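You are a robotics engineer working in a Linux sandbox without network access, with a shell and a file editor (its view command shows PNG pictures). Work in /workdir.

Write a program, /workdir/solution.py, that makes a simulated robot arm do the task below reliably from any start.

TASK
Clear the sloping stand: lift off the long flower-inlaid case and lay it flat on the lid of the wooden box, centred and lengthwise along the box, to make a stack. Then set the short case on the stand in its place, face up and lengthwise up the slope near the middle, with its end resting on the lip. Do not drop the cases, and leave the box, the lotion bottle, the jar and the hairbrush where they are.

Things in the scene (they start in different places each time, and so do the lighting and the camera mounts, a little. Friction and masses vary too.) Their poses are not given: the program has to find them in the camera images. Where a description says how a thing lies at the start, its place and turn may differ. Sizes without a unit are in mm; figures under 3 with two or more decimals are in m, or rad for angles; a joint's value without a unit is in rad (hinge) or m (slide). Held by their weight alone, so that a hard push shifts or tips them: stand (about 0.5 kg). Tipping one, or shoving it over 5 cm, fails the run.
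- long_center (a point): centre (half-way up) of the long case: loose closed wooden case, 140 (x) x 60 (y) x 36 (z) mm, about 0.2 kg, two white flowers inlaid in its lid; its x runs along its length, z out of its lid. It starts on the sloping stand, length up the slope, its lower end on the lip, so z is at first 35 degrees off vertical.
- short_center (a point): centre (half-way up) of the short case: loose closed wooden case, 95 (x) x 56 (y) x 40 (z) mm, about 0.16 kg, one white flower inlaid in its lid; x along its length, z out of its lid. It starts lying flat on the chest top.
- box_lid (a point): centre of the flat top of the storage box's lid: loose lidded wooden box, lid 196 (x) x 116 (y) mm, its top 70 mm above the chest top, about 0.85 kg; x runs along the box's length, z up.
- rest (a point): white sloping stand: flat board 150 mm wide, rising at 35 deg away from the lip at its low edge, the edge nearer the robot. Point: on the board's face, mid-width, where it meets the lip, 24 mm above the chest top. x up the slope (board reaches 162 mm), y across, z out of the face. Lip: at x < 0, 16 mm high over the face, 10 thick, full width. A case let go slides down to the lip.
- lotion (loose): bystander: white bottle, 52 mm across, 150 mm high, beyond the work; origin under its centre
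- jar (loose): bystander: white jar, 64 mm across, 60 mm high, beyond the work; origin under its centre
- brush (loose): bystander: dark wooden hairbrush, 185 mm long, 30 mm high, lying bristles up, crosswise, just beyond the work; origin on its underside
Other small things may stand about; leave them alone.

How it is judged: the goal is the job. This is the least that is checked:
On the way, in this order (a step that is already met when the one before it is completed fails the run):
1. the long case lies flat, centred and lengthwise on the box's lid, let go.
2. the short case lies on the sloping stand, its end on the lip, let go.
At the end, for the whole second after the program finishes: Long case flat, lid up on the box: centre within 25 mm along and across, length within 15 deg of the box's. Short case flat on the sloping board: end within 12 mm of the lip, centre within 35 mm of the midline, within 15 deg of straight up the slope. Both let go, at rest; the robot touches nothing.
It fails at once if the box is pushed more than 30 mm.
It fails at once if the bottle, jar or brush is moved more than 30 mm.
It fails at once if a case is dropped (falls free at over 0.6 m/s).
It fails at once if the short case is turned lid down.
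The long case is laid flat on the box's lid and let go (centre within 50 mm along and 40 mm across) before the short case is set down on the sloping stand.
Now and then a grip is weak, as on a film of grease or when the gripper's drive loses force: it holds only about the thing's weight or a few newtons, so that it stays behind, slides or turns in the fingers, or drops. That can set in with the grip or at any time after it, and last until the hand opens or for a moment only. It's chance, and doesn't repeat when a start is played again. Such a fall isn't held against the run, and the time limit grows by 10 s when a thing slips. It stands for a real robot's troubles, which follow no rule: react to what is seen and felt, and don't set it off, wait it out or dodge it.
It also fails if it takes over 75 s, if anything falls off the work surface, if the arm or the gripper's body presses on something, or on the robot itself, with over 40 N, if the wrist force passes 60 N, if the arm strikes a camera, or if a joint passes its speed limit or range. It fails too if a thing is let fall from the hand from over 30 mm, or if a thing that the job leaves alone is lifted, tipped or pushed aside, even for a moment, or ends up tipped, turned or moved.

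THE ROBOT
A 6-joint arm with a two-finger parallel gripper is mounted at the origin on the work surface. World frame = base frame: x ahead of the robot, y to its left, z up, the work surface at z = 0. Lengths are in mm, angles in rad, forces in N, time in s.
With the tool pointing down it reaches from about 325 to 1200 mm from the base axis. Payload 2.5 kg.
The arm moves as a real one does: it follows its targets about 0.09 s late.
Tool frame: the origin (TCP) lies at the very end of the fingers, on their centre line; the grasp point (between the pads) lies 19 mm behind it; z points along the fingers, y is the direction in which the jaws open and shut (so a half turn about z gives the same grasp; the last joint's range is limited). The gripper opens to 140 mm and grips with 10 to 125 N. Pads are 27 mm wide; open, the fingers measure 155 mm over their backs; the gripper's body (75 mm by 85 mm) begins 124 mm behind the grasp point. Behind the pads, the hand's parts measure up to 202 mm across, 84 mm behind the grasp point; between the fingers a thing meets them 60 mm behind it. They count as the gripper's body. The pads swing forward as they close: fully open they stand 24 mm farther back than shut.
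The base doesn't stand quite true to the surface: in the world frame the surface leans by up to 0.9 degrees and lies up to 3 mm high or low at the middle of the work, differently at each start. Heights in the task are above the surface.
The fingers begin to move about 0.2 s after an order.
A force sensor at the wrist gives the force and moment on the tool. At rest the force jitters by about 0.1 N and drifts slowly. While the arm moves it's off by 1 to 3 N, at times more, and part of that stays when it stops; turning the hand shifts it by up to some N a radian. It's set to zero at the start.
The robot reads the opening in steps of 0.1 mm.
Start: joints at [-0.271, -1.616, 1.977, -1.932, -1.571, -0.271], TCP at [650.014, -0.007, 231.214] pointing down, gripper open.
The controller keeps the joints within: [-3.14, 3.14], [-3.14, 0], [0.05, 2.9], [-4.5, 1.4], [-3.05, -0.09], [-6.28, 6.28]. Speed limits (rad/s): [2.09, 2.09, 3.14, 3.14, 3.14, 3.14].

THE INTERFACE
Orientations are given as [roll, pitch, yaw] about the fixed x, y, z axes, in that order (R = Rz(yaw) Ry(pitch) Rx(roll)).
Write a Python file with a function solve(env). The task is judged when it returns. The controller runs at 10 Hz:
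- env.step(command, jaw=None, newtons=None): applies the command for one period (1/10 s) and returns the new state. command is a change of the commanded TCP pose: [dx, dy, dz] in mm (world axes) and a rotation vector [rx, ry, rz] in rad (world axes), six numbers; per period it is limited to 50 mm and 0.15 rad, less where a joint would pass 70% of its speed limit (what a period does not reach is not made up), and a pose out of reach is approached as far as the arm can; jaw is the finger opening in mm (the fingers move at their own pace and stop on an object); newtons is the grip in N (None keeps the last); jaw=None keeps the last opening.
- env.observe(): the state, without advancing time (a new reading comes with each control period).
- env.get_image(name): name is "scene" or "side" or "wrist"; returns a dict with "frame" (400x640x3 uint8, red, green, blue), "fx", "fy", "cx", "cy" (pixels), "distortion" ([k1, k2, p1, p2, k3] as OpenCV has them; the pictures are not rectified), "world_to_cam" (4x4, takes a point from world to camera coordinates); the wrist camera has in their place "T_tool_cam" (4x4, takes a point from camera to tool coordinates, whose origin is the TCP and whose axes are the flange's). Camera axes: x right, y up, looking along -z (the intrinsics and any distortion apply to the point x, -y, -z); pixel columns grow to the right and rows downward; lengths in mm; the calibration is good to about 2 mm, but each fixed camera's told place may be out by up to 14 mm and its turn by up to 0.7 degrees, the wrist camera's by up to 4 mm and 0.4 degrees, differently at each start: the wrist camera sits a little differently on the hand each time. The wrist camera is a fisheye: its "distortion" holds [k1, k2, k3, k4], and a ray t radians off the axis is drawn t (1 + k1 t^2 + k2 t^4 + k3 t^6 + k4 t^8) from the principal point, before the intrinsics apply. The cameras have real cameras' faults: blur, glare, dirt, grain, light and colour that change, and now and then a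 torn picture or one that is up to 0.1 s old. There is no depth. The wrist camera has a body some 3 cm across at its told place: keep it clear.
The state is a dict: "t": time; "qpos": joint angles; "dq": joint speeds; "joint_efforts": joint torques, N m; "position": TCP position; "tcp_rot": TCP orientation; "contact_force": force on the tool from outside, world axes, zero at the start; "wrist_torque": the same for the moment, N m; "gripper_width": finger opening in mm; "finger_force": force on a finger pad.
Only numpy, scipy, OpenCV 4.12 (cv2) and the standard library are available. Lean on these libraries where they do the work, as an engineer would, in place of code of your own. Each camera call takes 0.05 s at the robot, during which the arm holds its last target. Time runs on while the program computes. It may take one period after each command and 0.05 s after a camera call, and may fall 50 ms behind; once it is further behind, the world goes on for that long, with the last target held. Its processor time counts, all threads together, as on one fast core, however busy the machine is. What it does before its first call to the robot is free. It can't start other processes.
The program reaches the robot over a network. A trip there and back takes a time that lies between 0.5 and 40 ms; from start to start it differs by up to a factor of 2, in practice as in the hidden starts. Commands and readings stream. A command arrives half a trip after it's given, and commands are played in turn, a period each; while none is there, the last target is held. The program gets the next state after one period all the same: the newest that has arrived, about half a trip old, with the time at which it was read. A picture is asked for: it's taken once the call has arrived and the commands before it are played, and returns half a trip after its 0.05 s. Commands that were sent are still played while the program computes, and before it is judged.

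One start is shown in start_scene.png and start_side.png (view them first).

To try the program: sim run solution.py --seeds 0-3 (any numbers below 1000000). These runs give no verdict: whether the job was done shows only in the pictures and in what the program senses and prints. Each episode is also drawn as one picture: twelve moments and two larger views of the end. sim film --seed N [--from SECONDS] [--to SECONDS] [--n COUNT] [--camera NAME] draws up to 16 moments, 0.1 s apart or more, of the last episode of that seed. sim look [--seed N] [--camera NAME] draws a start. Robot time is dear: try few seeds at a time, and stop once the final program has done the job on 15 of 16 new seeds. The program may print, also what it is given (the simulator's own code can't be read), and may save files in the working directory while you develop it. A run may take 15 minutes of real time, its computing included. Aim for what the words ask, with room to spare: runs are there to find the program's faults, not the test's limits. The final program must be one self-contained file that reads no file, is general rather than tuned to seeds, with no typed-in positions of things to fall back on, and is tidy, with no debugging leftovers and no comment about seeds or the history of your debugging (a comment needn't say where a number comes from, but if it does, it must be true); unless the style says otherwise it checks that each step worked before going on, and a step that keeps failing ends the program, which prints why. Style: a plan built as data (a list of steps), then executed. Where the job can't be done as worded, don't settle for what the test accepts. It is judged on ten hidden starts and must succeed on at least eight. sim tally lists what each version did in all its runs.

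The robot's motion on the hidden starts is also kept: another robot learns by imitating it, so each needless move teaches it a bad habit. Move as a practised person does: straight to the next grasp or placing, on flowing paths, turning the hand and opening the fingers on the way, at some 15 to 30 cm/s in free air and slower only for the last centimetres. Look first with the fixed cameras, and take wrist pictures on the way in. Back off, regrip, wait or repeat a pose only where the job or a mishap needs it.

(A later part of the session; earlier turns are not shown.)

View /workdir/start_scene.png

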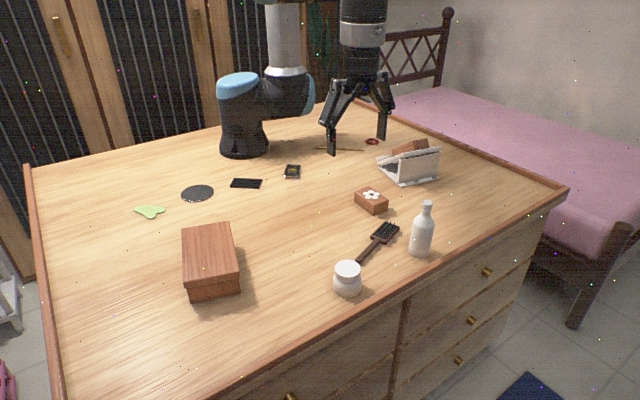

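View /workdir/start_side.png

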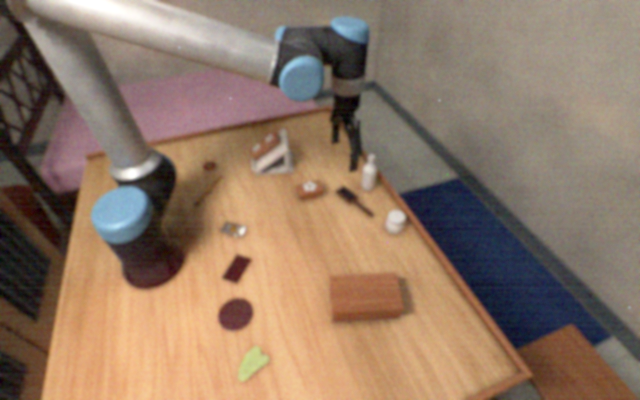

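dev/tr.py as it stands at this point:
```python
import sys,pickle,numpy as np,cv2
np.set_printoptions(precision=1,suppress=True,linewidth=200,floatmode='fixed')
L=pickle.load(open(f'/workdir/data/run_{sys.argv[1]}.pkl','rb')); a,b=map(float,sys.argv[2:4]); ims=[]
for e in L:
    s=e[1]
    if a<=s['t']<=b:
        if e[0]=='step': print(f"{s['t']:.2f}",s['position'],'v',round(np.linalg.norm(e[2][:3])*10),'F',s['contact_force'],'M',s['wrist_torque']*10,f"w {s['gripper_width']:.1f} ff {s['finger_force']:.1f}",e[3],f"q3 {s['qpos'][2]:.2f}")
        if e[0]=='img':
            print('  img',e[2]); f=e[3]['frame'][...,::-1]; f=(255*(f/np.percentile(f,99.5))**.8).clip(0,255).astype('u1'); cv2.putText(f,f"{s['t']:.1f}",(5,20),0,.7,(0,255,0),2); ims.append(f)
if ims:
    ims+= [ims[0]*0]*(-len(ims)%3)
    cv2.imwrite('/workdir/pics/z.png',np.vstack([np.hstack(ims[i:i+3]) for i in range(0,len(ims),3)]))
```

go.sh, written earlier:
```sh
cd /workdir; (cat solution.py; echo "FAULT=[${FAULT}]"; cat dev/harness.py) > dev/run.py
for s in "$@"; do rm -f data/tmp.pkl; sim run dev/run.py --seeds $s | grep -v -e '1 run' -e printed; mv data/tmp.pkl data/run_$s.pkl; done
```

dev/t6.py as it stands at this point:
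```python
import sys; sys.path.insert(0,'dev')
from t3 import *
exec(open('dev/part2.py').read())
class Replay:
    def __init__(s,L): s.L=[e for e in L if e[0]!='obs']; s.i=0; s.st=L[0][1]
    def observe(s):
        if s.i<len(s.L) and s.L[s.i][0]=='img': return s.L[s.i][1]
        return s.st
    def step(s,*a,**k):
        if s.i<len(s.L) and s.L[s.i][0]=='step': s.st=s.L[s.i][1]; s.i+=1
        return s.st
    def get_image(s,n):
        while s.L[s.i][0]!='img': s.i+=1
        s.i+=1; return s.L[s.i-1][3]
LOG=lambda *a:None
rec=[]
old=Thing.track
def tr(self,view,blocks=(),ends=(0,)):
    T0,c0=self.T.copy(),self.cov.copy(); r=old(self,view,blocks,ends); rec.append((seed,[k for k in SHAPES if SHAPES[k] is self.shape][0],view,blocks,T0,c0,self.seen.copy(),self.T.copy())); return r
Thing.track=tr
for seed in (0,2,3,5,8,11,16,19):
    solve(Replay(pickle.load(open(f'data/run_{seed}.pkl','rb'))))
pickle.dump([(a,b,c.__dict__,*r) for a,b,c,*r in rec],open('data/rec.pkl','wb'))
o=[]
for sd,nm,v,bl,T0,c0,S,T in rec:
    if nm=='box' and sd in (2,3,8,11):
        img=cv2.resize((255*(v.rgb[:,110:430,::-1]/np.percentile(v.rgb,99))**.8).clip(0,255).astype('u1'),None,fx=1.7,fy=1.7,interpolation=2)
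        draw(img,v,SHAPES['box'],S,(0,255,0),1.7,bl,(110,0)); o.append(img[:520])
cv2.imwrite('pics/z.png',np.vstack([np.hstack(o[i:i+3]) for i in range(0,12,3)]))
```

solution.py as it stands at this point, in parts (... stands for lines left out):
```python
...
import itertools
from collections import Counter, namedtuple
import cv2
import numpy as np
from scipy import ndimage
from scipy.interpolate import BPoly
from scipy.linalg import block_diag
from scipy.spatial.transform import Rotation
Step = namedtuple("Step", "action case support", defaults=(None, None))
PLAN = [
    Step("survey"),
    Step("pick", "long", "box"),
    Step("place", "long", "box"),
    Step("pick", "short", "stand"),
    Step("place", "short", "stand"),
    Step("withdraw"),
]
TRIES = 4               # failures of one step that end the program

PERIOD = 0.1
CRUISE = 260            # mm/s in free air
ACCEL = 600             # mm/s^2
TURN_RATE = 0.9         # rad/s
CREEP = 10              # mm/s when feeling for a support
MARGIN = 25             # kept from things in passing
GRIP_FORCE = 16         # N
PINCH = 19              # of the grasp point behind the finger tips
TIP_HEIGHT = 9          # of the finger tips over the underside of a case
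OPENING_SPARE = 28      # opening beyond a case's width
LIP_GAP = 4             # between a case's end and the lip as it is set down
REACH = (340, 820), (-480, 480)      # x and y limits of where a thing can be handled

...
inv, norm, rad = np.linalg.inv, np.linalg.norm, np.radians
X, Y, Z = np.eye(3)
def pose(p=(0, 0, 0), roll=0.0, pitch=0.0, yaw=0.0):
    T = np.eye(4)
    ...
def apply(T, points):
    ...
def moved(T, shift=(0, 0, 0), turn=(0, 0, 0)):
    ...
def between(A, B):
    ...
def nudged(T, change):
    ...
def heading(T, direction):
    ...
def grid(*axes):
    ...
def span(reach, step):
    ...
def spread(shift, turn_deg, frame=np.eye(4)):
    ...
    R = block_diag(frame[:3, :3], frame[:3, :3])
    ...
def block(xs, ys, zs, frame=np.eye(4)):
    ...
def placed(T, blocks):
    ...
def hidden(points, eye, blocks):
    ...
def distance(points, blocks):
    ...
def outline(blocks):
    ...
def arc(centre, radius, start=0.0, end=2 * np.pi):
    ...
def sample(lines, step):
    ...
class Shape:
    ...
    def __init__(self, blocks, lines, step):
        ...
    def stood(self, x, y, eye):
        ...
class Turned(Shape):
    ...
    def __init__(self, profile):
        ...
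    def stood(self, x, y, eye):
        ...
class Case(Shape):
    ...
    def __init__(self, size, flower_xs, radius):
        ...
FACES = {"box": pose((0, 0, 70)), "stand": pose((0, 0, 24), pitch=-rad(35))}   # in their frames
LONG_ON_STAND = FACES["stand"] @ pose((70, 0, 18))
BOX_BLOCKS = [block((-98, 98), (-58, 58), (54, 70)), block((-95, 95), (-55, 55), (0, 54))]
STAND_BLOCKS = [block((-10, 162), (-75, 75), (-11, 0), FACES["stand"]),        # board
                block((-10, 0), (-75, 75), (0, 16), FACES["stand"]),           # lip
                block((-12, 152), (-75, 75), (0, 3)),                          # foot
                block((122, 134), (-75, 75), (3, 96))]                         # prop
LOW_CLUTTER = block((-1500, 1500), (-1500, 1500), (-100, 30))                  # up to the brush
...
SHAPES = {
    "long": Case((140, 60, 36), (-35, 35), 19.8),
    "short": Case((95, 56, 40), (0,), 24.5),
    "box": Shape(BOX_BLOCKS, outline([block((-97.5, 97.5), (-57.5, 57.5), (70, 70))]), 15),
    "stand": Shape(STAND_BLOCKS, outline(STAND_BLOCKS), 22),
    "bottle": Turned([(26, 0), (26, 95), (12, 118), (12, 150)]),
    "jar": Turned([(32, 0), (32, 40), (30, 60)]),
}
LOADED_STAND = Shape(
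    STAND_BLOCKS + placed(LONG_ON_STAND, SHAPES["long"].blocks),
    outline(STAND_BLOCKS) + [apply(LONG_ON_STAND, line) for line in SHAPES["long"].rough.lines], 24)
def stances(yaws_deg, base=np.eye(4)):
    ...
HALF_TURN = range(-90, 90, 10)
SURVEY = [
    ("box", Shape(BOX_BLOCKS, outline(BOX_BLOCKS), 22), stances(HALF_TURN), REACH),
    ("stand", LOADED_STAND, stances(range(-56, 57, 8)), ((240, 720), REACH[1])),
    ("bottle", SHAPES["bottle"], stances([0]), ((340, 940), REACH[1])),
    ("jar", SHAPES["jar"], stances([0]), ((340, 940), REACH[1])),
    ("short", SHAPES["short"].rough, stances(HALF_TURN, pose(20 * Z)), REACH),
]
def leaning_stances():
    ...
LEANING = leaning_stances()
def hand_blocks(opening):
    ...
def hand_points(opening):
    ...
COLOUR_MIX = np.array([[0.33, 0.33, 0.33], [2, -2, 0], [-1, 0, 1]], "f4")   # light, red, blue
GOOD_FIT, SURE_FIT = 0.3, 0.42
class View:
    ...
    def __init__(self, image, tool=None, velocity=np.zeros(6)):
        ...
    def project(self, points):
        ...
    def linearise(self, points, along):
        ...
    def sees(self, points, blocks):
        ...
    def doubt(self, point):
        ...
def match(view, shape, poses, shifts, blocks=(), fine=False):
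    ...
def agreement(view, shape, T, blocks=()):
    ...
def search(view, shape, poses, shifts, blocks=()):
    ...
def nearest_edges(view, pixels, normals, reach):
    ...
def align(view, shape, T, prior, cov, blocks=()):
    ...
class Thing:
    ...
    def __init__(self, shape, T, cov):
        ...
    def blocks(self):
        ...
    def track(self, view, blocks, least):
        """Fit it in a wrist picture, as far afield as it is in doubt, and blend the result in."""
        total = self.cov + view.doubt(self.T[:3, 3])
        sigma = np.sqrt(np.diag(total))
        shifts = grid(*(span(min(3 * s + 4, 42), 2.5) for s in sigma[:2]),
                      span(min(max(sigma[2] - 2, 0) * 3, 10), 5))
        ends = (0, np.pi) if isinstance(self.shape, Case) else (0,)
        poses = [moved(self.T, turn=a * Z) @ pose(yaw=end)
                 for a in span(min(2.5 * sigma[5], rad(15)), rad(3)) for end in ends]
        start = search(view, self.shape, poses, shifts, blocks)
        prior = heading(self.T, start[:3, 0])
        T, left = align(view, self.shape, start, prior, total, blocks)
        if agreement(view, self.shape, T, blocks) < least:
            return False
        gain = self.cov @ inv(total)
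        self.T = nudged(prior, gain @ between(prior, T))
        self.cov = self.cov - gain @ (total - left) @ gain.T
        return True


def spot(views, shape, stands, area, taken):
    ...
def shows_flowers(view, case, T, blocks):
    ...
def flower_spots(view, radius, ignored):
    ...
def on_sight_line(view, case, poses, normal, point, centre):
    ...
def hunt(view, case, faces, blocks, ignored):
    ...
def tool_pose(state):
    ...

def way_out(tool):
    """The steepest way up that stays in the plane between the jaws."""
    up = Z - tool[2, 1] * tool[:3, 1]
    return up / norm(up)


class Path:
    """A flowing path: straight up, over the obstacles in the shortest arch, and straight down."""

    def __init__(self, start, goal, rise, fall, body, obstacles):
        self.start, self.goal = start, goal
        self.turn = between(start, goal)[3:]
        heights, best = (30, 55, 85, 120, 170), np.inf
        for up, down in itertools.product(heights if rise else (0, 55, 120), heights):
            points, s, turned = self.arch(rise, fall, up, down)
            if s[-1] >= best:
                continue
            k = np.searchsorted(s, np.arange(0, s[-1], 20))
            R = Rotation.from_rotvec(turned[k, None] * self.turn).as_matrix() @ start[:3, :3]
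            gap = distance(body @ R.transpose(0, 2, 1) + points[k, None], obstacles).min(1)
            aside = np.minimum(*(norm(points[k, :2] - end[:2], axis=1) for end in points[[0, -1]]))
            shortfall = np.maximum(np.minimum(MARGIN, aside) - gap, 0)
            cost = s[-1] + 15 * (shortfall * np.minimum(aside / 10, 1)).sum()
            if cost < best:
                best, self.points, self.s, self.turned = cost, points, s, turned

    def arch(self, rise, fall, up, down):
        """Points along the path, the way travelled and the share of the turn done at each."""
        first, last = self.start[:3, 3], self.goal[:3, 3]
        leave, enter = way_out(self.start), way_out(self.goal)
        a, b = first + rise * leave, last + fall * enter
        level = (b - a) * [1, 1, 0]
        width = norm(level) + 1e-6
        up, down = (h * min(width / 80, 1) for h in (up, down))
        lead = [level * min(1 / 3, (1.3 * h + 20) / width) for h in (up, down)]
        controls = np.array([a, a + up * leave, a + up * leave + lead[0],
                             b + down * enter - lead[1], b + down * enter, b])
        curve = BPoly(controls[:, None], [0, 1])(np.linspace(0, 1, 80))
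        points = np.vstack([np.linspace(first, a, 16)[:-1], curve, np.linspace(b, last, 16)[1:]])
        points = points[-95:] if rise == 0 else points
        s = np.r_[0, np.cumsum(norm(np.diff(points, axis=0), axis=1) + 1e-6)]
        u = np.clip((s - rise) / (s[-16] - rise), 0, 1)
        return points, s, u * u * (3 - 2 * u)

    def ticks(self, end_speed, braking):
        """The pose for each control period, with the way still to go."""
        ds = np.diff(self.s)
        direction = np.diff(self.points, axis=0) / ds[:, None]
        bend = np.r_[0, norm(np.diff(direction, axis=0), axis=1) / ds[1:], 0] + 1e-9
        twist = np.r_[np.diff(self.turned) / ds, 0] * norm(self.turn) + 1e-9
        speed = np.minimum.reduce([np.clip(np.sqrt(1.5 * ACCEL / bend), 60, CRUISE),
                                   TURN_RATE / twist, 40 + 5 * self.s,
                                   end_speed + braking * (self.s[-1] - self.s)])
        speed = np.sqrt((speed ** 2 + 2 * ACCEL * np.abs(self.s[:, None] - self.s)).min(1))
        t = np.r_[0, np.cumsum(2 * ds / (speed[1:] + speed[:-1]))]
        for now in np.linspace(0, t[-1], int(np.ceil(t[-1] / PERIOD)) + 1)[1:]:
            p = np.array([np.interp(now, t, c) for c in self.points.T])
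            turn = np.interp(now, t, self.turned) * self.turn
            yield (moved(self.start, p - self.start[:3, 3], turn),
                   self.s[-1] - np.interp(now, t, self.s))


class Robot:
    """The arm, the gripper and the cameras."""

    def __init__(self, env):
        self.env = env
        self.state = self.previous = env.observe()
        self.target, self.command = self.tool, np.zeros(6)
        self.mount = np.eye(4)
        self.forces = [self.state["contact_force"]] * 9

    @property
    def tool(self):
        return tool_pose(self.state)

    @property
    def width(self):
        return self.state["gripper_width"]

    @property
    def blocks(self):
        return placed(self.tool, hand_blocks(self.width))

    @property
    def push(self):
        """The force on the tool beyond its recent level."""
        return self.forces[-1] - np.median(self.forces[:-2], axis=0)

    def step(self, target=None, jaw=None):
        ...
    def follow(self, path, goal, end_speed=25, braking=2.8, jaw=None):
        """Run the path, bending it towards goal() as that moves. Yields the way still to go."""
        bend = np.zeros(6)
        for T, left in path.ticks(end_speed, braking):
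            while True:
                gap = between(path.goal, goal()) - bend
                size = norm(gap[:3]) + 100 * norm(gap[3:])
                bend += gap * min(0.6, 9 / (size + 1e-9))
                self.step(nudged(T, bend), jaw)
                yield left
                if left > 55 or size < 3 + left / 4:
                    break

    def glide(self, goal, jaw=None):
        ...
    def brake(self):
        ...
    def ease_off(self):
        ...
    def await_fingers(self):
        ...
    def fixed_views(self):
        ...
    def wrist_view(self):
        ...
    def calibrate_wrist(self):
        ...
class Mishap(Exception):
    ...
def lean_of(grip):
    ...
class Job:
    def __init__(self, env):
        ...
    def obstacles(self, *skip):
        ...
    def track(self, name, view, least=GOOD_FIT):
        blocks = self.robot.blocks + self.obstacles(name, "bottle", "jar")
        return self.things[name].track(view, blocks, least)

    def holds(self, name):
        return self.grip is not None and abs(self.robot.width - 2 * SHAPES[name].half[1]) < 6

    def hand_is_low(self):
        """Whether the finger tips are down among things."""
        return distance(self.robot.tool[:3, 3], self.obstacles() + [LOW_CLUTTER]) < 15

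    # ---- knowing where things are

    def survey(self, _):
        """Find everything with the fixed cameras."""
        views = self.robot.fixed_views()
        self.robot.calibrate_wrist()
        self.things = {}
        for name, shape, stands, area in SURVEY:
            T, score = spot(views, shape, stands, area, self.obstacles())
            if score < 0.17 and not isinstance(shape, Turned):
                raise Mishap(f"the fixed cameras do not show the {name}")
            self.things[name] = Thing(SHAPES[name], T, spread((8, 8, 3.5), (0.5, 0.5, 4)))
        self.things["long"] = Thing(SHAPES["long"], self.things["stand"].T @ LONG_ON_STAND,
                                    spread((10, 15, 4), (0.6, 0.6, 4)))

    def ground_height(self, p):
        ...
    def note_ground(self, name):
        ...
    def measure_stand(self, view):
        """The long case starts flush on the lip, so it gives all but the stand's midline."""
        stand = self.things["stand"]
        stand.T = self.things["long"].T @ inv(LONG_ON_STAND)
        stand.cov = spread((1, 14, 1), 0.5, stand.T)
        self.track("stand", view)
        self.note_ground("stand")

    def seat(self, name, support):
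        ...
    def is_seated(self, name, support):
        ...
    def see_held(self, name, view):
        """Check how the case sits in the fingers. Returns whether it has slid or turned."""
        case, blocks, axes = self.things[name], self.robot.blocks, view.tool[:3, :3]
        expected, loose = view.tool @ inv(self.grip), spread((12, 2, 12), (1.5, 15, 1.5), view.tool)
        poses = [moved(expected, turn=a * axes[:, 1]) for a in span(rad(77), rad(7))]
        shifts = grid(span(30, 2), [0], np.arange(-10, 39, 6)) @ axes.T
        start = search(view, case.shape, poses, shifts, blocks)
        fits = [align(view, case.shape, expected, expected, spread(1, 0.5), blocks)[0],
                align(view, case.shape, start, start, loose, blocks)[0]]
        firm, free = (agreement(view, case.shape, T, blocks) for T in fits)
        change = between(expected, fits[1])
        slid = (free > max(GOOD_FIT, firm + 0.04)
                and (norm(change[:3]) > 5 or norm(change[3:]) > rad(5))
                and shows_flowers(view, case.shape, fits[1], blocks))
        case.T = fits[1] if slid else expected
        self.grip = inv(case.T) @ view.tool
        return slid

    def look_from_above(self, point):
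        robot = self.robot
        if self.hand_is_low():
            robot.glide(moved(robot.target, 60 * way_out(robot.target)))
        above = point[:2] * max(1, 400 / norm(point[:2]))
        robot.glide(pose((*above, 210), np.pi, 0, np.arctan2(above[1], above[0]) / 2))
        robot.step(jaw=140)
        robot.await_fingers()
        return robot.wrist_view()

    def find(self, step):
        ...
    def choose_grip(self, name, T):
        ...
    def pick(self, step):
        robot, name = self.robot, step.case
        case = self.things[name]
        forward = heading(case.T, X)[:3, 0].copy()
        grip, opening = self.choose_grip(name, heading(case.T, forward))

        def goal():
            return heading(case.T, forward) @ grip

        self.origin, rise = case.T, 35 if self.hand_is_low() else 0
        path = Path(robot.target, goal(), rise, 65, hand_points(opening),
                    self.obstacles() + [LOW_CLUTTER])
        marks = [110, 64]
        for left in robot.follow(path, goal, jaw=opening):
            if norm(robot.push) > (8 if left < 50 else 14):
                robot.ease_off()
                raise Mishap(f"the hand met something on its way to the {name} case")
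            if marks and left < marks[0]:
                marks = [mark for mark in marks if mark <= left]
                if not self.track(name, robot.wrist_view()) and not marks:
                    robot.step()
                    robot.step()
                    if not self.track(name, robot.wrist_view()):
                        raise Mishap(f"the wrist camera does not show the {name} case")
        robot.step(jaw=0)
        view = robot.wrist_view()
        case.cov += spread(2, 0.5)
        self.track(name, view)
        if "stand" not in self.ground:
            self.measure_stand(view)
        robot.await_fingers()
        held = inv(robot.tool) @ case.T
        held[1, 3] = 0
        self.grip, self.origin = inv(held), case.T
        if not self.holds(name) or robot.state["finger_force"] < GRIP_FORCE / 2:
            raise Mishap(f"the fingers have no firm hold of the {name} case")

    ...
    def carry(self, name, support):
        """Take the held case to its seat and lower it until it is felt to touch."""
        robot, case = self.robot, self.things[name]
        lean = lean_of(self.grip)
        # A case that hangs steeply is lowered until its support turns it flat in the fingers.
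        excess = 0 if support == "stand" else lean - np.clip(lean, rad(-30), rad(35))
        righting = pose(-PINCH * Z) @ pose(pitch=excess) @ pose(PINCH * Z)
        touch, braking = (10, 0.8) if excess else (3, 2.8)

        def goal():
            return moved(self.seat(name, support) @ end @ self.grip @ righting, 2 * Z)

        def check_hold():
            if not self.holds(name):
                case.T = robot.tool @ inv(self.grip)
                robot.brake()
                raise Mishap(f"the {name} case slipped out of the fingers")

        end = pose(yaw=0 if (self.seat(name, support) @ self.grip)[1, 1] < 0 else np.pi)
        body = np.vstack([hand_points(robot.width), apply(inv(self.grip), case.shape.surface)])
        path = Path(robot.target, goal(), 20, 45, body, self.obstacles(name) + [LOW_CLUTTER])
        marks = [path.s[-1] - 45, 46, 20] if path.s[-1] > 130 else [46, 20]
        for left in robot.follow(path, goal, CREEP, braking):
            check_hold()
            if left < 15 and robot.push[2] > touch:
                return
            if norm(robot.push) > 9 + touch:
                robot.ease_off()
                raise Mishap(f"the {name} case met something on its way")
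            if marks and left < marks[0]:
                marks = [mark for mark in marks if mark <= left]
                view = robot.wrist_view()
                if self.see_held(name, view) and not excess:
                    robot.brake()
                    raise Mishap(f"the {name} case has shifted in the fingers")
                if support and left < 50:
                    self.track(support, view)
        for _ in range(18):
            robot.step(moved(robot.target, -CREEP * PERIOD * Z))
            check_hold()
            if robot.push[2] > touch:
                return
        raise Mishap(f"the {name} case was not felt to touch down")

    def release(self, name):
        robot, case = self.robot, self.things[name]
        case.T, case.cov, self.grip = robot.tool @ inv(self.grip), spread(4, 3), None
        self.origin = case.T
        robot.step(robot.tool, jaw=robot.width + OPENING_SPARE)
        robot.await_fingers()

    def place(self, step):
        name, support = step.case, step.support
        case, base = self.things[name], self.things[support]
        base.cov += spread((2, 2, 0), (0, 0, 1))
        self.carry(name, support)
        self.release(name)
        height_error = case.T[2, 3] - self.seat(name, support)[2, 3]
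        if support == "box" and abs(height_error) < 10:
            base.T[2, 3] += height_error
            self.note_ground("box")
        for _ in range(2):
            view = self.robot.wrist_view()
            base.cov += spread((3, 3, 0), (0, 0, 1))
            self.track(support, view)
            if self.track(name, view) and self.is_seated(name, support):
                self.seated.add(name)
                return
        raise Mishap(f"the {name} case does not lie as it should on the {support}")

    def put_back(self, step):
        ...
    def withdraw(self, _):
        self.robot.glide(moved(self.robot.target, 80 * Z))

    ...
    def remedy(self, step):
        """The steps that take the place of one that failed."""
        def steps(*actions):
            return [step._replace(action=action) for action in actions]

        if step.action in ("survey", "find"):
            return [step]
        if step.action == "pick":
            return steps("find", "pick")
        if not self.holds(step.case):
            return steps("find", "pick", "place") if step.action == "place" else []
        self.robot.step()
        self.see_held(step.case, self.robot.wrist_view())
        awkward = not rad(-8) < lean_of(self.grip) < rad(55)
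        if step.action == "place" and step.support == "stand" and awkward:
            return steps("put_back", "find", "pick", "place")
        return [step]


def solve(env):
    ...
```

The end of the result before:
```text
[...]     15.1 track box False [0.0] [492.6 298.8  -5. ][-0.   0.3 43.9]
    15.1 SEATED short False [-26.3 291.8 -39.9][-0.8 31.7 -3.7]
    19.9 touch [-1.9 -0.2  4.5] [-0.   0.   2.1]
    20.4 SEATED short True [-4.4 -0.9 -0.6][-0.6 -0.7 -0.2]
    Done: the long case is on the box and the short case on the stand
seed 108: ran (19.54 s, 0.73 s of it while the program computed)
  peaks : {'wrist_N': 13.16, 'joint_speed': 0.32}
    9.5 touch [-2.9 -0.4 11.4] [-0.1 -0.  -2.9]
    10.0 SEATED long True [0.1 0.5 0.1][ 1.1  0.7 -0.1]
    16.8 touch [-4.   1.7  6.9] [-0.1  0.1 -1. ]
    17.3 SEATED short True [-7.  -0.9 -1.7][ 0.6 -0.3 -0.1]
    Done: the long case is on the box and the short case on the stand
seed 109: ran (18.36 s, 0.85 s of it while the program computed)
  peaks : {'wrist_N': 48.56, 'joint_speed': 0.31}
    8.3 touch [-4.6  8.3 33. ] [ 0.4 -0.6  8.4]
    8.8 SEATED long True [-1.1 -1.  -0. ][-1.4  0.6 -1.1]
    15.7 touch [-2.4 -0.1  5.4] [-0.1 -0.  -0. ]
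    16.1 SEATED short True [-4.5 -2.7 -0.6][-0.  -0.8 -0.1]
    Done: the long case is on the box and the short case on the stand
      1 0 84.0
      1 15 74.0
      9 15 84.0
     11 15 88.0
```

```bash
cd /workdir; python3 dev/tr.py 102 10.5 12.8; echo; python3 dev/tr.py 104 3.7 5.2; echo;python3 dev/tr.py 104 15.2 16.8; echo; python3 dev/tr.py 107 13.1 14.6; echo; grep -A14 'seed 109: ran' data/b1.txt | tail -6; sed -n '/seed 109: ran/,$p' data/b1.txt | grep -E 'box|held' | head; python3 dev/tr.py 109 7.2 9
```

View /workdir/pics/z.png

```text
10.58 [469.6 -50.8   8.0] v 31 F [ 0.4 -0.3  0.1] M [ 3.4 -5.1 -0.1] w 74.1 ff 0.0 74.0 q3 2.37
10.68 [469.5 -50.8   5.3] v 0 F [-0.2 -0.3 -0.0] M [ 3.5 -5.2 -0.1] w 74.1 ff 0.0 0 q3 2.38
  img wrist
10.85 [469.6 -50.8   4.8] v 0 F [-0.0 -0.2  0.1] M [ 3.4 -5.1 -0.1] w 64.2 ff 0.0 None q3 2.38
10.95 [469.8 -50.9   4.9] v 0 F [ 0.5 -0.0  2.0] M [ 2.9 -4.4  0.2] w 55.6 ff 16.4 None q3 2.38
11.05 [469.8 -50.9   4.9] v 0 F [ 0.5 -0.0  1.9] M [ 3.0 -4.7  0.1] w 55.6 ff 16.4 None q3 2.38
11.15 [469.5 -50.7   5.6] v 52 F [ 0.1  0.2 -1.5] M [ 4.3 -6.0 -0.0] w 55.6 ff 15.6 None q3 2.38
11.25 [469.4 -50.7  10.4] v 84 F [-0.1 -0.2 -1.3] M [ 3.6 -5.6  0.1] w 55.7 ff 7.0 None q3 2.37
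11.35 [469.4 -50.8  19.0] v 136 F [ 0.5  0.7 -2.1] M [ 4.7 -6.7 -0.2] w 55.0 ff 22.9 None q3 2.36
11.45 [470.2 -51.7  32.4] v 191 F [-0.0  1.5 -2.6] M [ 5.6 -6.0 -0.3] w 55.0 ff 22.9 None q3 2.35
  img wrist
11.62 [473.6 -55.8  51.5] v 96 F [ 0.2  0.7 -1.9] M [ 4.3 -5.3 -0.1] w 55.0 ff 22.9 None q3 2.34
11.72 [474.7 -57.3  58.4] v 29 F [-0.0 -1.0 -0.5] M [ 2.9 -5.1 -0.0] w 55.0 ff 22.9 None q3 2.34
11.82 [475.4 -58.2  61.7] v 0 F [-0.2 -0.4 -0.7] M [ 3.1 -4.9  0.2] w 55.0 ff 22.9 None q3 2.34
11.93 [475.4 -58.2  62.2] v 0 F [ 0.2  0.0 -1.2] M [ 3.5 -4.8 -0.0] w 55.0 ff 22.9 None q3 2.34
  img wrist
12.09 [475.1 -58.1  62.9] v 52 F [-0.4 -0.0 -1.9] M [ 3.7 -5.1 -0.1] w 55.0 ff 22.9 None q3 2.34
12.19 [475.1 -58.0  67.7] v 85 F [ 0.7 -0.3 -1.8] M [ 3.6 -5.1 -0.1] w 55.0 ff 22.9 None q3 2.33
12.29 [475.1 -58.1  76.3] v 128 F [-0.6  0.3 -2.0] M [ 3.9 -5.0 -0.1] w 55.0 ff 22.9 None q3 2.32
12.39 [476.4 -59.7  88.2] v 145 F [ 0.1  0.8 -1.2] M [ 5.5 -4.4 -0.4] w 55.0 ff 22.9 None q3 2.31
12.49 [481.6 -66.5  99.6] v 176 F [ 1.2  1.0 -0.1] M [ 5.1 -4.2 -0.4] w 55.0 ff 22.9 None q3 2.31
  img wrist
12.66 [490.7 -79.5 109.8] v 140 F [-0.4  1.4 -1.4] M [ 4.9 -3.0 -0.2] w 55.0 ff 22.9 None q3 2.31
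12.76 [497.0 -88.3 114.0] v 123 F [ 0.5 -1.6 -1.9] M [ 1.9 -1.9 -0.0] w 55.0 ff 22.9 None q3 2.32

3.73 [ 605.7 -324.0   65.6] v 0 F [-0.0 -0.1  0.0] M [1.6 8.2 0.1] w 88.0 ff 0.0 0 q3 2.33
  img wrist
3.92 [ 605.7 -324.1   65.0] v 0 F [-0.1 -0.6  0.3] M [1.5 7.9 0.1] w 76.0 ff 0.0 None q3 2.33
4.02 [ 605.9 -324.2   65.2] v 0 F [-0.7 -0.6  2.7] M [1.2 5.8 0.1] w 59.4 ff 16.7 None q3 2.33
4.12 [ 605.9 -324.2   65.2] v 0 F [-0.2 -0.8  2.0] M [ 1.1  6.4 -0.0] w 59.4 ff 16.5 None q3 2.33
4.22 [ 605.7 -324.0   65.6] v 51 F [-0.1 -0.3 -1.4] M [1.3 8.8 0.1] w 59.4 ff 16.2 None q3 2.33
4.32 [ 605.6 -323.9   69.9] v 84 F [-0.6 -0.1 -1.1] M [ 0.9  8.7 -0.2] w 59.8 ff 6.1 None q3 2.33
4.42 [ 605.6 -323.8   77.9] v 113 F [-0.1 -1.5 -1.2] M [ 0.4  8.8 -0.4] w 59.8 ff 5.2 None q3 2.32
4.52 [ 605.7 -322.5   88.4] v 118 F [-0.6 -2.4  0.3] M [-2.2  8.2 -1.2] w 59.8 ff 4.1 None q3 2.31
4.62 [ 605.7 -314.8   97.2] v 177 F [-0.0 -2.3  0.6] M [-2.4  8.1 -1.3] w 58.1 ff 4.5 None q3 2.31
  img wrist
4.79 [ 605.4 -297.7  104.7] v 89 F [-0.3 -1.3  1.1] M [ 0.6  7.8 -0.3] w 0.3 ff 0.0 None q3 2.32
4.89 [ 605.2 -291.3  106.9] v 27 F [-0.7  0.1  0.7] M [2.6 7.5 0.5] w 0.0 ff 0.0 None q3 2.32
4.99 [ 605.2 -288.0  108.2] v 0 F [-0.3 -0.1  0.7] M [2.2 7.5 0.4] w 0.0 ff 0.0 None q3 2.32
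5.09 [ 605.1 -287.4  108.4] v 0 F [ 0.1 -0.3  0.5] M [1.6 7.6 0.1] w 0.0 ff 0.0 88.0 q3 2.32
5.19 [ 605.1 -287.4  108.3] v 0 F [-0.0 -0.4  0.5] M [1.4 7.5 0.1] w 0.0 ff 0.0 None q3 2.32

15.22 [614.2  11.3   8.8] v 30 F [-0.0  0.0 -0.3] M [-0.2 -6.1 -0.2] w 84.0 ff 0.0 84.0 q3 2.07
15.32 [614.1  11.3   6.0] v 0 F [-0.4 -0.1 -0.7] M [-0.0 -6.3  0.1] w 84.0 ff 0.0 0 q3 2.07
  img wrist
15.50 [614.2  11.3   5.4] v 0 F [-0.2 -0.1 -0.4] M [ 0.0 -6.2 -0.0] w 72.1 ff 0.0 None q3 2.07
15.60 [614.4  11.3   5.6] v 0 F [0.3 0.0 2.3] M [ 1.7 -5.5 -0.3] w 55.6 ff 16.5 None q3 2.07
15.70 [614.4  11.3   5.6] v 0 F [-0.1  0.1  2.0] M [ 1.7 -4.8 -0.2] w 55.6 ff 16.5 None q3 2.07
15.80 [614.1  11.3   6.0] v 51 F [-0.5 -0.5 -3.0] M [ 0.0 -7.5 -0.2] w 55.4 ff 16.2 None q3 2.07
15.90 [613.9  11.4  10.3] v 84 F [-0.7 -0.7 -1.8] M [ 0.1 -7.0 -0.0] w 55.4 ff 16.1 None q3 2.07
16.00 [613.9  11.3  18.6] v 135 F [-1.0  0.2 -2.9] M [ 0.0 -8.0 -0.0] w 55.3 ff 17.8 None q3 2.06
16.10 [613.9  10.6  31.6] v 192 F [-0.9  0.9 -3.7] M [ 1.3 -8.3 -0.4] w 55.3 ff 17.8 None q3 2.06
  img wrist
16.28 [614.2   6.2  52.0] v 96 F [-0.7 -0.1 -3.1] M [ 0.4 -7.6 -0.2] w 55.3 ff 17.8 None q3 2.05
16.38 [613.8   4.5  58.8] v 29 F [-0.5 -0.0 -0.7] M [-0.5 -6.8 -0.1] w 55.3 ff 17.8 None q3 2.04
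16.48 [613.9   3.6  62.6] v 0 F [-0.6 -0.2 -1.5] M [-0.2 -6.9 -0.0] w 55.3 ff 17.8 None q3 2.04
16.58 [613.8   3.5  63.2] v 0 F [-0.5 -0.2 -2.0] M [-0.0 -7.0 -0.2] w 55.3 ff 17.8 None q3 2.04
  img wrist
16.76 [613.5   3.5  63.6] v 51 F [-0.2  0.4 -3.3] M [ 0.1 -7.5 -0.1] w 55.3 ff 17.8 None q3 2.04

13.11 [444.8 -99.6  10.0] v 31 F [ 0.5  0.2 -0.5] M [ 0.5 -5.9  0.1] w 84.0 ff 0.0 84.0 q3 2.37
13.21 [444.7 -99.6   7.2] v 0 F [ 0.4  0.8 -0.5] M [ 0.5 -6.0 -0.0] w 84.0 ff 0.0 0 q3 2.37
  img wrist
13.38 [444.8 -99.6   6.7] v 0 F [ 0.5  0.4 -0.7] M [ 0.4 -5.9  0.1] w 74.1 ff 0.0 None q3 2.38
13.47 [445.0 -99.7   6.8] v 0 F [0.9 0.3 0.3] M [ 0.2 -7.0  0.3] w 55.6 ff 16.3 None q3 2.37
13.57 [445.0 -99.7   6.8] v 0 F [0.6 0.3 1.4] M [ 0.2 -5.2  0.3] w 55.6 ff 16.4 None q3 2.37
13.68 [444.7 -99.6   7.6] v 51 F [ 0.7  0.3 -2.4] M [ 0.8 -7.0  0.2] w 55.4 ff 15.9 None q3 2.37
13.78 [444.6 -99.5  12.3] v 84 F [ 0.8  0.2 -2.3] M [ 0.7 -7.1  0.2] w 55.4 ff 15.6 None q3 2.37
13.88 [444.6 -99.6  20.9] v 136 F [ 1.0  0.4 -2.7] M [ 0.8 -7.2  0.3] w 55.3 ff 15.6 None q3 2.36
13.97 [ 444.8 -100.5   34.4] v 192 F [ 0.7  1.3 -3.2] M [ 1.8 -7.2 -0.2] w 55.0 ff 15.6 None q3 2.35
  img wrist
14.15 [ 445.9 -104.5   53.9] v 96 F [ 0.4  0.6 -0.8] M [ 1.0 -6.0 -0.0] w 2.8 ff 0.0 None q3 2.34
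14.25 [ 446.1 -106.0   61.0] v 29 F [ 0.5 -0.1  0.1] M [ 0.2 -5.3  0.2] w 0.0 ff 0.0 None q3 2.33
14.35 [ 446.3 -106.8   64.4] v 0 F [0.5 0.3 0.1] M [ 0.4 -5.4  0.2] w 0.0 ff 0.0 None q3 2.33
14.45 [ 446.2 -106.9   64.8] v 0 F [ 0.3  0.1 -0.6] M [ 0.5 -5.7  0.2] w 0.0 ff 0.0 84.0 q3 2.33
14.55 [ 446.1 -106.8   64.8] v 0 F [ 0.5  0.5 -0.5] M [ 0.5 -5.7  0.1] w 0.0 ff 0.0 None q3 2.33

    2.9 track long True [0.58] [517.6 275.2  73.4][ -0.4 -35.1  -4.8]
    3.7 track long True [0.59] [517.2 275.4  74.1][ -0.8 -34.8  -4.9]
    3.7 track stand True [0.72] [468.6 259.5  -4.2][-0.8  0.  -5.5]
    4.6 held long False [0.57, 0.17] [  2.3  -0.  -10. ][179.5  14.7   0.1]
    7.3 held long False [0.49, 0.39] [  2.3   0.  -10. ][179.5  14.7   0.1]
    7.3 track box True [0.65] [ 536.2 -377.1   -6. ][0.1 0.1 6.7]
    4.6 held long False [0.57, 0.17] [  2.3  -0.  -10. ][179.5  14.7   0.1]
    7.3 held long False [0.49, 0.39] [  2.3   0.  -10. ][179.5  14.7   0.1]
    7.3 track box True [0.65] [ 536.2 -377.1   -6. ][0.1 0.1 6.7]
    7.8 held long False [0.43, 0.3] [  2.3   0.  -10. ][179.5  14.7   0.1]
    7.8 track box True [0.65] [ 537.2 -377.7   -4.9][ 0.1 -0.1  7.6]
    8.8 track box True [0.66] [ 538.9 -380.2    4.1][ 0.1 -0.3  8.4]
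    12.4 held short False [0.49, 0.4] [  1.7   0.  -11.4][-179.9   15.5    0.3]
    14.3 held short False [0.5, 0.31] [  1.7   0.  -11.4][-179.9   15.5    0.3]
    14.7 held short False [0.49, 0.43] [  1.7   0.  -11.4][-179.9   15.5    0.3]
    Done: the long case is on the box and the short case on the stand
7.20 [ 526.8 -349.4  138.3] v 114 F [-1.7 -2.4 -1.0] M [-1.9 -7.5  0.7] w 59.4 ff 16.4 None q3 1.98
7.30 [ 526.9 -359.6  132.1] v 106 F [-0.7 -2.6 -0.5] M [-1.9 -7.5  0.9] w 59.4 ff 16.4 None q3 1.97
  img wrist
7.48 [ 527.1 -363.7  119.9] v 160 F [-0.7  1.1  0.9] M [ 2.8 -6.0 -0.7] w 59.4 ff 16.3 None q3 1.98
7.58 [ 529.0 -369.5  110.3] v 49 F [ 0.7 -0.3 -3.5] M [ 0.4 -8.6  0.1] w 59.4 ff 16.4 None q3 1.98
7.68 [ 530.4 -374.1  105.4] v 90 F [ 0.6 -0.7 -0.1] M [-0.3 -7.6  0.4] w 59.4 ff 16.4 None q3 1.98
7.78 [ 531.2 -376.3   98.3] v 65 F [ 0.6 -0.6 -1.6] M [ 0.3 -8.0  0.0] w 59.4 ff 16.4 None q3 1.98
  img wrist
7.97 [ 531.4 -377.2   90.3] v 43 F [ 0.5 -0.8 -0.7] M [ 0.8 -7.4  0.0] w 59.4 ff 16.4 None q3 1.99
8.07 [ 532.0 -377.8   87.1] v 33 F [ 0.1 -1.0 -1.5] M [ 0.7 -7.7  0.0] w 59.4 ff 16.4 None q3 1.99
8.17 [ 532.2 -378.1   83.7] v 26 F [-0.1 -0.4 -1.4] M [ 0.7 -7.7 -0.0] w 59.4 ff 16.4 None q3 1.99
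8.27 [ 532.9 -379.1   82.4] v 21 F [-4.1  7.6 32.2] M [17.5 36.2 -7.2] w 59.5 ff 22.8 None q3 1.99
8.37 [ 533.4 -379.7   82.1] v 37 F [-6.1  7.6 36.5] M [21.8 46.9 -8.1] w 59.5 ff 23.5 87.53200000000001 q3 1.99
8.47 [ 533.2 -379.4   82.5] v 0 F [ 0.8 -0.8  0.5] M [-0.7 -6.8  0.2] w 59.4 ff 19.5 None q3 1.99
8.57 [ 533.0 -379.1   82.5] v 0 F [ 0.4 -0.4  0.7] M [ 0.8 -6.1 -0.1] w 75.5 ff 0.0 None q3 1.99
8.67 [ 532.9 -379.1   82.4] v 0 F [ 0.3 -0.4  0.4] M [ 0.7 -6.1 -0.2] w 87.5 ff 0.0 None q3 1.99
8.77 [ 532.9 -379.1   82.4] v 0 F [ 0.1 -0.5  0.5] M [ 0.7 -6.1 -0.1] w 87.5 ff 0.0 None q3 1.99
  img wrist
8.95 [ 532.8 -379.0   82.9] v 50 F [ 0.3 -0.4  0.1] M [ 0.8 -6.3 -0.2] w 87.5 ff 0.0 84.0 q3 1.99
```

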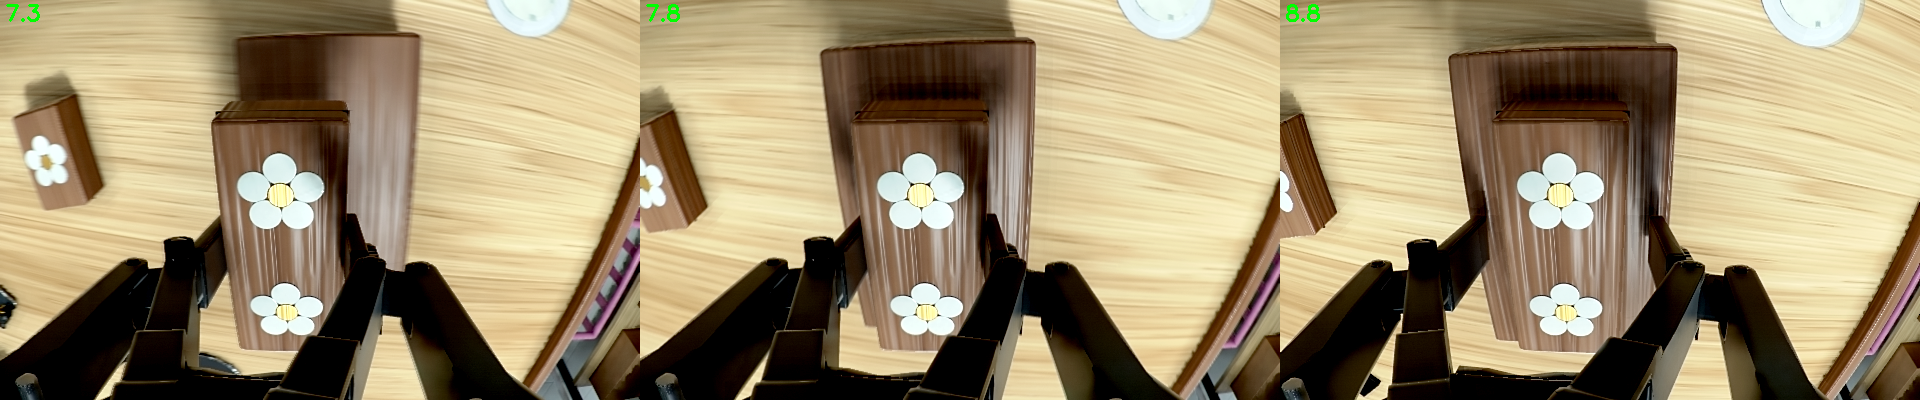

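```bash
cd /workdir; cat > dev/t11.py <<'E'
import sys,pickle,time,glob,io,contextlib; sys.path.insert(0,'.')
import solution as S
from solution import *
np.set_printoptions(precision=1,suppress=True,linewidth=200)
class Replay:
    def __init__(s,L): s.L=[e for e in L if e[0]!='obs']; s.i=0; s.st=L[0][1]
    def observe(s):
        if s.i<len(s.L) and s.L[s.i][0]=='img': return s.L[s.i][1]
        return s.st
    def step(s,*a,**k):
        if s.i<len(s.L) and s.L[s.i][0]=='step': s.st=s.L[s.i][1]; s.i+=1
        return s.st
    def get_image(s,n):
        while s.L[s.i][0]!='img': s.i+=1
        s.i+=1; return s.L[s.i-1][3]
rec=[]; old=Thing.track
def tr(self,view,blocks,least):
    T0,c0=self.T.copy(),self.cov.copy(); r=old(self,view,blocks,least)
    if self.shape is SHAPES['box']: rec.append((view,blocks,T0,c0,self.T.copy()))
    return r
Thing.track=tr
out=[]
for seed in (100,101,102,103,105,106,107,108,109,3,8):
    rec.clear(); j=Job(Replay(pickle.load(open(f'data/run_{seed}.pkl','rb'))))
    j.survey(0); j.pick(PLAN[1]); j.place(PLAN[2])
    truth=rec[2][2][2,3]; line=f'{seed} truth {truth:.1f} prior {rec[0][2][2,3]-truth:.1f}({np.sqrt(rec[0][3][2,2]):.1f})'
    for v,b,T0,c0,T1 in rec:
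        Tf=rec[2][4]; st=search(v,SHAPES['box'],[Tf],grid(span(12,1),span(12,1),span(16,2)),b)
        T,_=align(v,SHAPES['box'],st,st,spread(20,(.3,.3,2)),b)
        line+=f' | vz {v.velocity[2]:4.0f} est {T1[2,3]-truth:5.1f} free {T[:3,3]-Tf[:3,3]*[1,1,0]-truth*Z}'
    print(line); out.append((seed,truth,list(rec)))
pickle.dump(out,open('data/boxrec.pkl','wb'))
for s in (0,5,11,15,16,19,21,3,8):
    L=pickle.load(open(f'data/run_{s}.pkl','rb')); f=np.array([e[1]['finger_force'] for e in L if e[0]=='step' and 54<e[1]['gripper_width']<60.5]); print(s,np.sort(f)[:4],end=' ')
E
export OMP_NUM_THREADS=1 OPENBLAS_NUM_THREADS=1; python3 dev/t11.py
```

```text
100 truth -4.2 prior 3.9(2.9) | vz  -71 est   2.6 free [ 0.3 -0.6  1. ] | vz  -85 est   1.7 free [ 0.2 -0.   0.5] | vz   -0 est  -0.7 free [-0.1  0.3 -2. ]
101 truth -0.6 prior 1.3(3.6) | vz  -62 est   1.0 free [0.2 1.3 1. ] | vz  -85 est   0.6 free [0.3 0.2 0.3] | vz   -0 est  -0.8 free [-0.1  0.  -1.8]
102 truth -3.2 prior 0.6(2.7) | vz  -75 est   1.0 free [-2.  -0.1  0.8] | vz  -62 est   0.9 free [-0.5  0.1  0.4] | vz   -0 est  -0.1 free [ 0.5  0.1 -0.2]
103 truth -7.3 prior 4.6(2.8) | vz  -61 est   3.1 free [-0.1  2.   1.5] | vz  -93 est   2.4 free [-0.1 -0.1  2.9] | vz   -0 est   0.2 free [-0.  -0.2  0.6]
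105 truth -1.4 prior 1.2(3.2) | vz  -66 est   0.3 free [3.5 0.  0. ] | vz  -62 est  -0.1 free [-0.   0.4 -0.4] | vz   -0 est  -0.1 free [-0.1 -1.1  2.4]
106 truth -4.7 prior 4.4(3.2) | vz  -68 est   2.3 free [2.8 0.3 1.2] | vz  -92 est   1.9 free [ 3.9 -1.4  1.7] | vz   -0 est  -0.1 free [-0.3 -0.  -0.2]
107 truth -5.3 prior 5.3(3.4) | vz  -63 est   4.1 free [-1.5 -1.4  2.2] | vz  -68 est   3.0 free [-0.6 -0.4  2.6] | vz   -0 est   0.3 free [0.3 0.4 0.7]
108 truth 0.0 prior 0.1(3.6) | vz  -60 est   2.3 free [-0.2 -1.   4. ] | vz  -55 est   2.9 free [-0.   0.4  3.2] | vz   -0 est   0.5 free [ 0.  -0.2  1.1]
109 truth 3.4 prior -3.6(3.8) | vz  -62 est  -9.4 free [ 0.1 -5.4 -5.4] | vz  -71 est  -8.4 free [ 0.  -0.6  3.5] | vz   -0 est   0.7 free [ 0.2 -0.7  1.8]
3 truth -8.6 prior 8.0(3.5) | vz  -61 est   3.5 free [-0.2  1.7 -1.4] | vz    0 est   2.2 free [-3.3  1.5  2.4] | vz   -0 est   0.3 free [-3.7  1.4  0.6]
8 truth -3.8 prior 3.9(3.5) | vz  -66 est   4.1 free [-0.1 -0.8  2.3] | vz  -60 est   2.5 free [0.1 0.  1.3] | vz   -0 est  -0.2 free [-0.   0.3 -0.3]
0 [30.1 30.1 30.1 30.2] 5 [30.3 30.4 30.4 30.4] 11 [30.2 30.2 30.2 30.2] 15 [40. 40. 40. 40.] 16 [30.  30.4 30.5 30.5] 19 [30.1 30.1 30.1 30.1] 21 [39.7 40.2 40.4 40.4] 3 [20.  20.1 20.1 20.3] 8 [20.3 20.3 20.3 20.3]
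```

```bash
cd /workdir; python3 - <<'E'
s=open('/workdir/solution.py').read()
def R(a,b):
    global s
    assert a in s,a
    s=s.replace(a,b)
R('GRIP_FORCE = 16 ','GRIP_FORCE = 24 ')
R('''                bend += gap * min(0.6, 9 / (size + 1e-9))
                self.step(nudged(T, bend), jaw)
                yield left
                if left > 55 or size < 3 + left / 4:
                    break''','''                share = min(0.6, 9 / (size + 1e-9))
                bend += share * gap
                self.step(nudged(T, bend), jaw)
                yield left
                if left > 55 or (1 - share) * size < 1 + left / 6:
                    break''')
R('''                      span(min(max(sigma[2] - 2, 0) * 3, 10), 5))''','''                      span(10 if sigma[2] > 3 else 5, 5))''')
R('''                if support and left < 50:
                    self.track(support, view)''','''                if support and left < 50:
                    self.things[support].cov += spread(2.5, (0, 0, 1))   # trust the nearer picture
                    self.track(support, view)''')
R('''        base.cov += spread((2, 2, 0), (0, 0, 1))
''','')
R('''            T, score = spot(views, shape, stands, area, self.obstacles())
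            if score < 0.17 and not isinstance(shape, Turned):
                raise Mishap(f"the fixed cameras do not show the {name}")''','''            T, score = spot(views, shape, stands, area, self.obstacles())
            needed = not isinstance(shape, Turned)
            if needed and score < 0.27 and len(views) == 2:
                views += self.robot.fixed_views()
                T, score = spot(views, shape, stands, area, self.obstacles())
            if needed and score < 0.18:
                raise Mishap(f"the fixed cameras do not show the {name}")''')
R('''stand.T = self.things["long"].T @ inv(LONG_ON_STAND)''','''stand.T = heading(self.things["long"].T, stand.T[:3, 0]) @ inv(LONG_ON_STAND)''')
R('firm + 0.04','firm + 0.08'); R('norm(change[:3]) > 5 or','norm(change[:3]) > 4 or')
R('''    @property
    def push(self):''','''    @property
    def squeezing(self):
        return self.state["finger_force"] > GRIP_FORCE / 2

    @property
    def push(self):''')
R('''robot.state["finger_force"] < GRIP_FORCE / 2:''','not robot.squeezing:')
R('''        self.origin, rise = case.T, 35 if self.hand_is_low() else 0
        path = Path(robot.target, goal(), rise, 65, hand_points(opening),
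                    self.obstacles() + [LOW_CLUTTER])
''','''        self.origin = case.T
        in_line = norm(np.cross(between(robot.target, goal())[:3], way_out(goal()))) < 8
        rise, fall = (0, 0) if in_line else (35 if self.hand_is_low() else 0, 65)
        path = Path(robot.target, goal(), rise, fall, hand_points(opening),
                    self.obstacles() + [LOW_CLUTTER])
''')
R('''            check_hold()
            if left < 15''','''            check_hold()
            if support and not robot.squeezing and self.near_origin():
                robot.brake()
                raise Mishap(f"the grip on the {name} case has gone weak")
            if left < 15''')
R('''    def hand_is_low(self):''','''    def near_origin(self):
        return norm(self.robot.tool[:2, 3] - self.origin[:2, 3]) < 60

    def hand_is_low(self):''')
R('''        self.robot.glide(moved(self.robot.target, 80 * Z))''','''        if self.hand_is_low():
            self.robot.glide(moved(self.robot.target, 80 * Z))''')
a=s.index('        if not self.holds(step.case):'); b=s.index('def solve')
s=s[:a]+'''        if self.holds(step.case):
            self.robot.step()
            sliding = self.see_held(step.case, self.robot.wrist_view())
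        if not self.holds(step.case):
            return steps("find", "pick", "place") if step.action == "place" else []
        shallow = self.grip[2, 3] > 4
        unsafe = (sliding or shallow or not self.robot.squeezing) and self.near_origin()
        awkward = step.support == "stand" and not rad(-8) < lean_of(self.grip) < rad(55)
        if step.action == "place" and (unsafe or awkward):
            return steps("put_back", "find", "pick", "place")
        return [step]


'''+s[b:]
R('''        if self.holds(step.case):
            self.robot.step()
            sliding = self.see_held(step.case, self.robot.wrist_view())
        if not''','''        self.robot.step()
        sliding = self.holds(step.case) and self.see_held(step.case, self.robot.wrist_view())
        if not''')
R('''        path = Path(robot.target, goal(), 20, 45, body, self.obstacles(name) + [LOW_CLUTTER])
''','''        rise, fall = (0, 0) if in_line(robot.target, goal()) and not support else (20, 45)
        path = Path(robot.target, goal(), rise, fall, body, self.obstacles(name) + [LOW_CLUTTER])
''')
R('''        in_line = norm(np.cross(between(robot.target, goal())[:3], way_out(goal()))) < 8
        rise, fall = (0, 0) if in_line else (35 if self.hand_is_low() else 0, 65)
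''','''        rise, fall = (0, 0) if in_line(robot.target, goal()) else (35 * self.hand_is_low(), 65)
''')
R('''class Path:''','''def in_line(tool, goal):
    """Whether the tool can go straight down to the goal."""
    return norm(np.cross(tool[:3, 3] - goal[:3, 3], way_out(goal))) < 8


class Path:''')
open('/workdir/solution.py','w').write(s)
E
python3 - <<'E'
import pickle,numpy as np
for s in range(100,110):
    L=pickle.load(open(f'/workdir/data/run_{s}.pkl','rb')); st=[e for e in L if e[0]=='step']; t=np.array([e[1]['t'] for e in st])
    print(s,round(max(e[1]['qpos'][2] for e in st),2),np.sort(np.diff(t))[-3:].round(2),round(t[0],2))
E
grep spot data/b1.txt | awk '{printf "%s ",$NF} NR%5==0{print ""}'
FAULT="(1,6,1.2,1),(3,5,1.2,2)" bash dev/go.sh 109 | grep -v spot
```

```text
100 2.59 [0.18 0.18 0.28] 1.04
101 2.32 [0.17 0.17 0.27] 0.93
102 2.53 [0.18 0.18 0.26] 0.97
103 2.69 [0.18 0.18 0.32] 1.05
104 2.4 [0.18 0.26 0.4 ] 1.09
105 2.46 [0.18 0.18 0.27] 1.04
106 2.74 [0.18 0.18 0.28] 0.99
107 2.4 [0.18 0.25 0.32] 1.0
108 2.45 [0.18 0.18 0.27] 0.98
109 2.52 [0.18 0.18 0.31] 1.04
0.29 0.4 0.27 0.38 0.33 
0.5 0.35 0.42 0.43 0.4 
0.41 0.34 0.35 0.32 0.3 
0.38 0.31 0.17 0.24 0.28 
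0.45 0.31 0.32 0.29 0.36 
0.42 0.42 0.29 0.32 0.32 
0.51 0.4 0.28 0.33 0.34 
0.41 0.41 0.25 0.32 0.42 
0.43 0.46 0.25 0.34 0.38 
0.54 0.36 0.4 0.44 0.43 
seed 109: ran (21.93 s, 0.88 s of it while the program computed)
  peaks (forces smoothed over 0.04 s; joint_speed as a share of its limit): {'wrist_N': 5.37, 'joint_speed': 0.31}
    0.1 grip 15 [-4.9 -0.  -8.4] 88.0
    2.3 track long True [0.45] [520.6 268.1  74.5][ -0.3 -34.9  -4.4]
    2.8 track long True [0.58] [517.6 275.2  73.4][ -0.4 -35.1  -4.8]
    3.7 track long True [0.59] [517.2 275.3  74. ][ -0.9 -34.8  -5. ]
    3.7 track stand True [0.7] [468.6 259.5  -4.3][-0.8 -0.  -5.6]
    4.2 INJECT
    place: the grip on the long case has gone weak; recovering
    4.9 held long False [0.12, 0.18] [  2.2   0.  -10. ][179.5  14.7   0.1]
    5.4 held long False [0.15, 0.22] [  2.2  -0.  -10. ][179.5  14.7   0.1]
    8.0 held long True [0.06, 0.41, 0.44] [-12.4   1.7  26. ][179.8  13.   -0.6]
    place: the long case has shifted in the fingers; recovering
    8.5 held long False [0.43, 0.49] [-12.4   1.7  26. ][179.8  13.   -0.6]
    9.3 held long False [0.42, 0.5] [-12.4   1.7  26. ][179.8  13.   -0.6]
    9.3 track box True [0.67] [ 536.6 -378.     5.1][ 0.1 -0.1  6.7]
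    9.8 held long False [0.4, 0.44] [-12.4   1.7  26. ][179.8  13.   -0.6]
    9.8 track box True [0.61] [ 539.1 -380.2    6.8][ 0.  -0.2  8.3]
    11.6 touch [1.1 0.5 3.4] [ 0.1 -0.  -7.9]
    12.1 track box True [0.6] [ 539.5 -380.6    2.5][ 0.  -0.3  8.5]
    12.1 track long True [0.45] [ 542.7 -381.    91.3][-0.8  0.6  7.1]
    12.1 SEATED long True [ 3.6 -0.9  0.8][-0.8  0.9 -1.4]
    12.1 grip 15 [ -4.9  -0.  -10.4] 84.0
    13.6 track short True [0.43] [ 511.6 -132.7   17.8][-0.2 -0.2 15.8]
    14.1 track short True [0.54] [ 512.1 -133.7   18.2][-0.3 -0.5 15.6]
    15.0 track short True [0.53] [ 512.3 -134.7   19.6][-0.4 -0.9 15.3]
    15.8 held short False [0.51, 0.48] [  1.5  -0.  -12.5][-180.    15.4    0.4]
    17.7 held short False [0.49, 0.36] [  1.5  -0.  -12.5][-180.    15.4    0.4]
    17.7 track stand True [0.81] [469.3 259.3  -2.9][-0.8 -0.1 -5.5]
    18.0 held short False [0.48, 0.28] [  1.5  -0.  -12.5][-180.    15.4    0.4]
    18.0 track stand True [0.77] [469.4 259.3  -2.6][-0.8 -0.1 -5.6]
    19.2 touch [-2.4 -0.8  6.2] [-0.1 -0.  -2. ]
    19.7 track stand True [0.75] [470.1 259.5  -2.9][-0.8 -0.1 -5.8]
    19.7 track short True [0.53] [497.2 255.1  63.4][ -1.  -35.9  -5.3]
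    19.7 SEATED short True [-4.7 -2.7 -1.1][ 0.  -0.9 -0.1]
    Done: the long case is on the box and the short case on the stand
seed 109 drawn, picture: /workdir/pics/film_54_109.png
```

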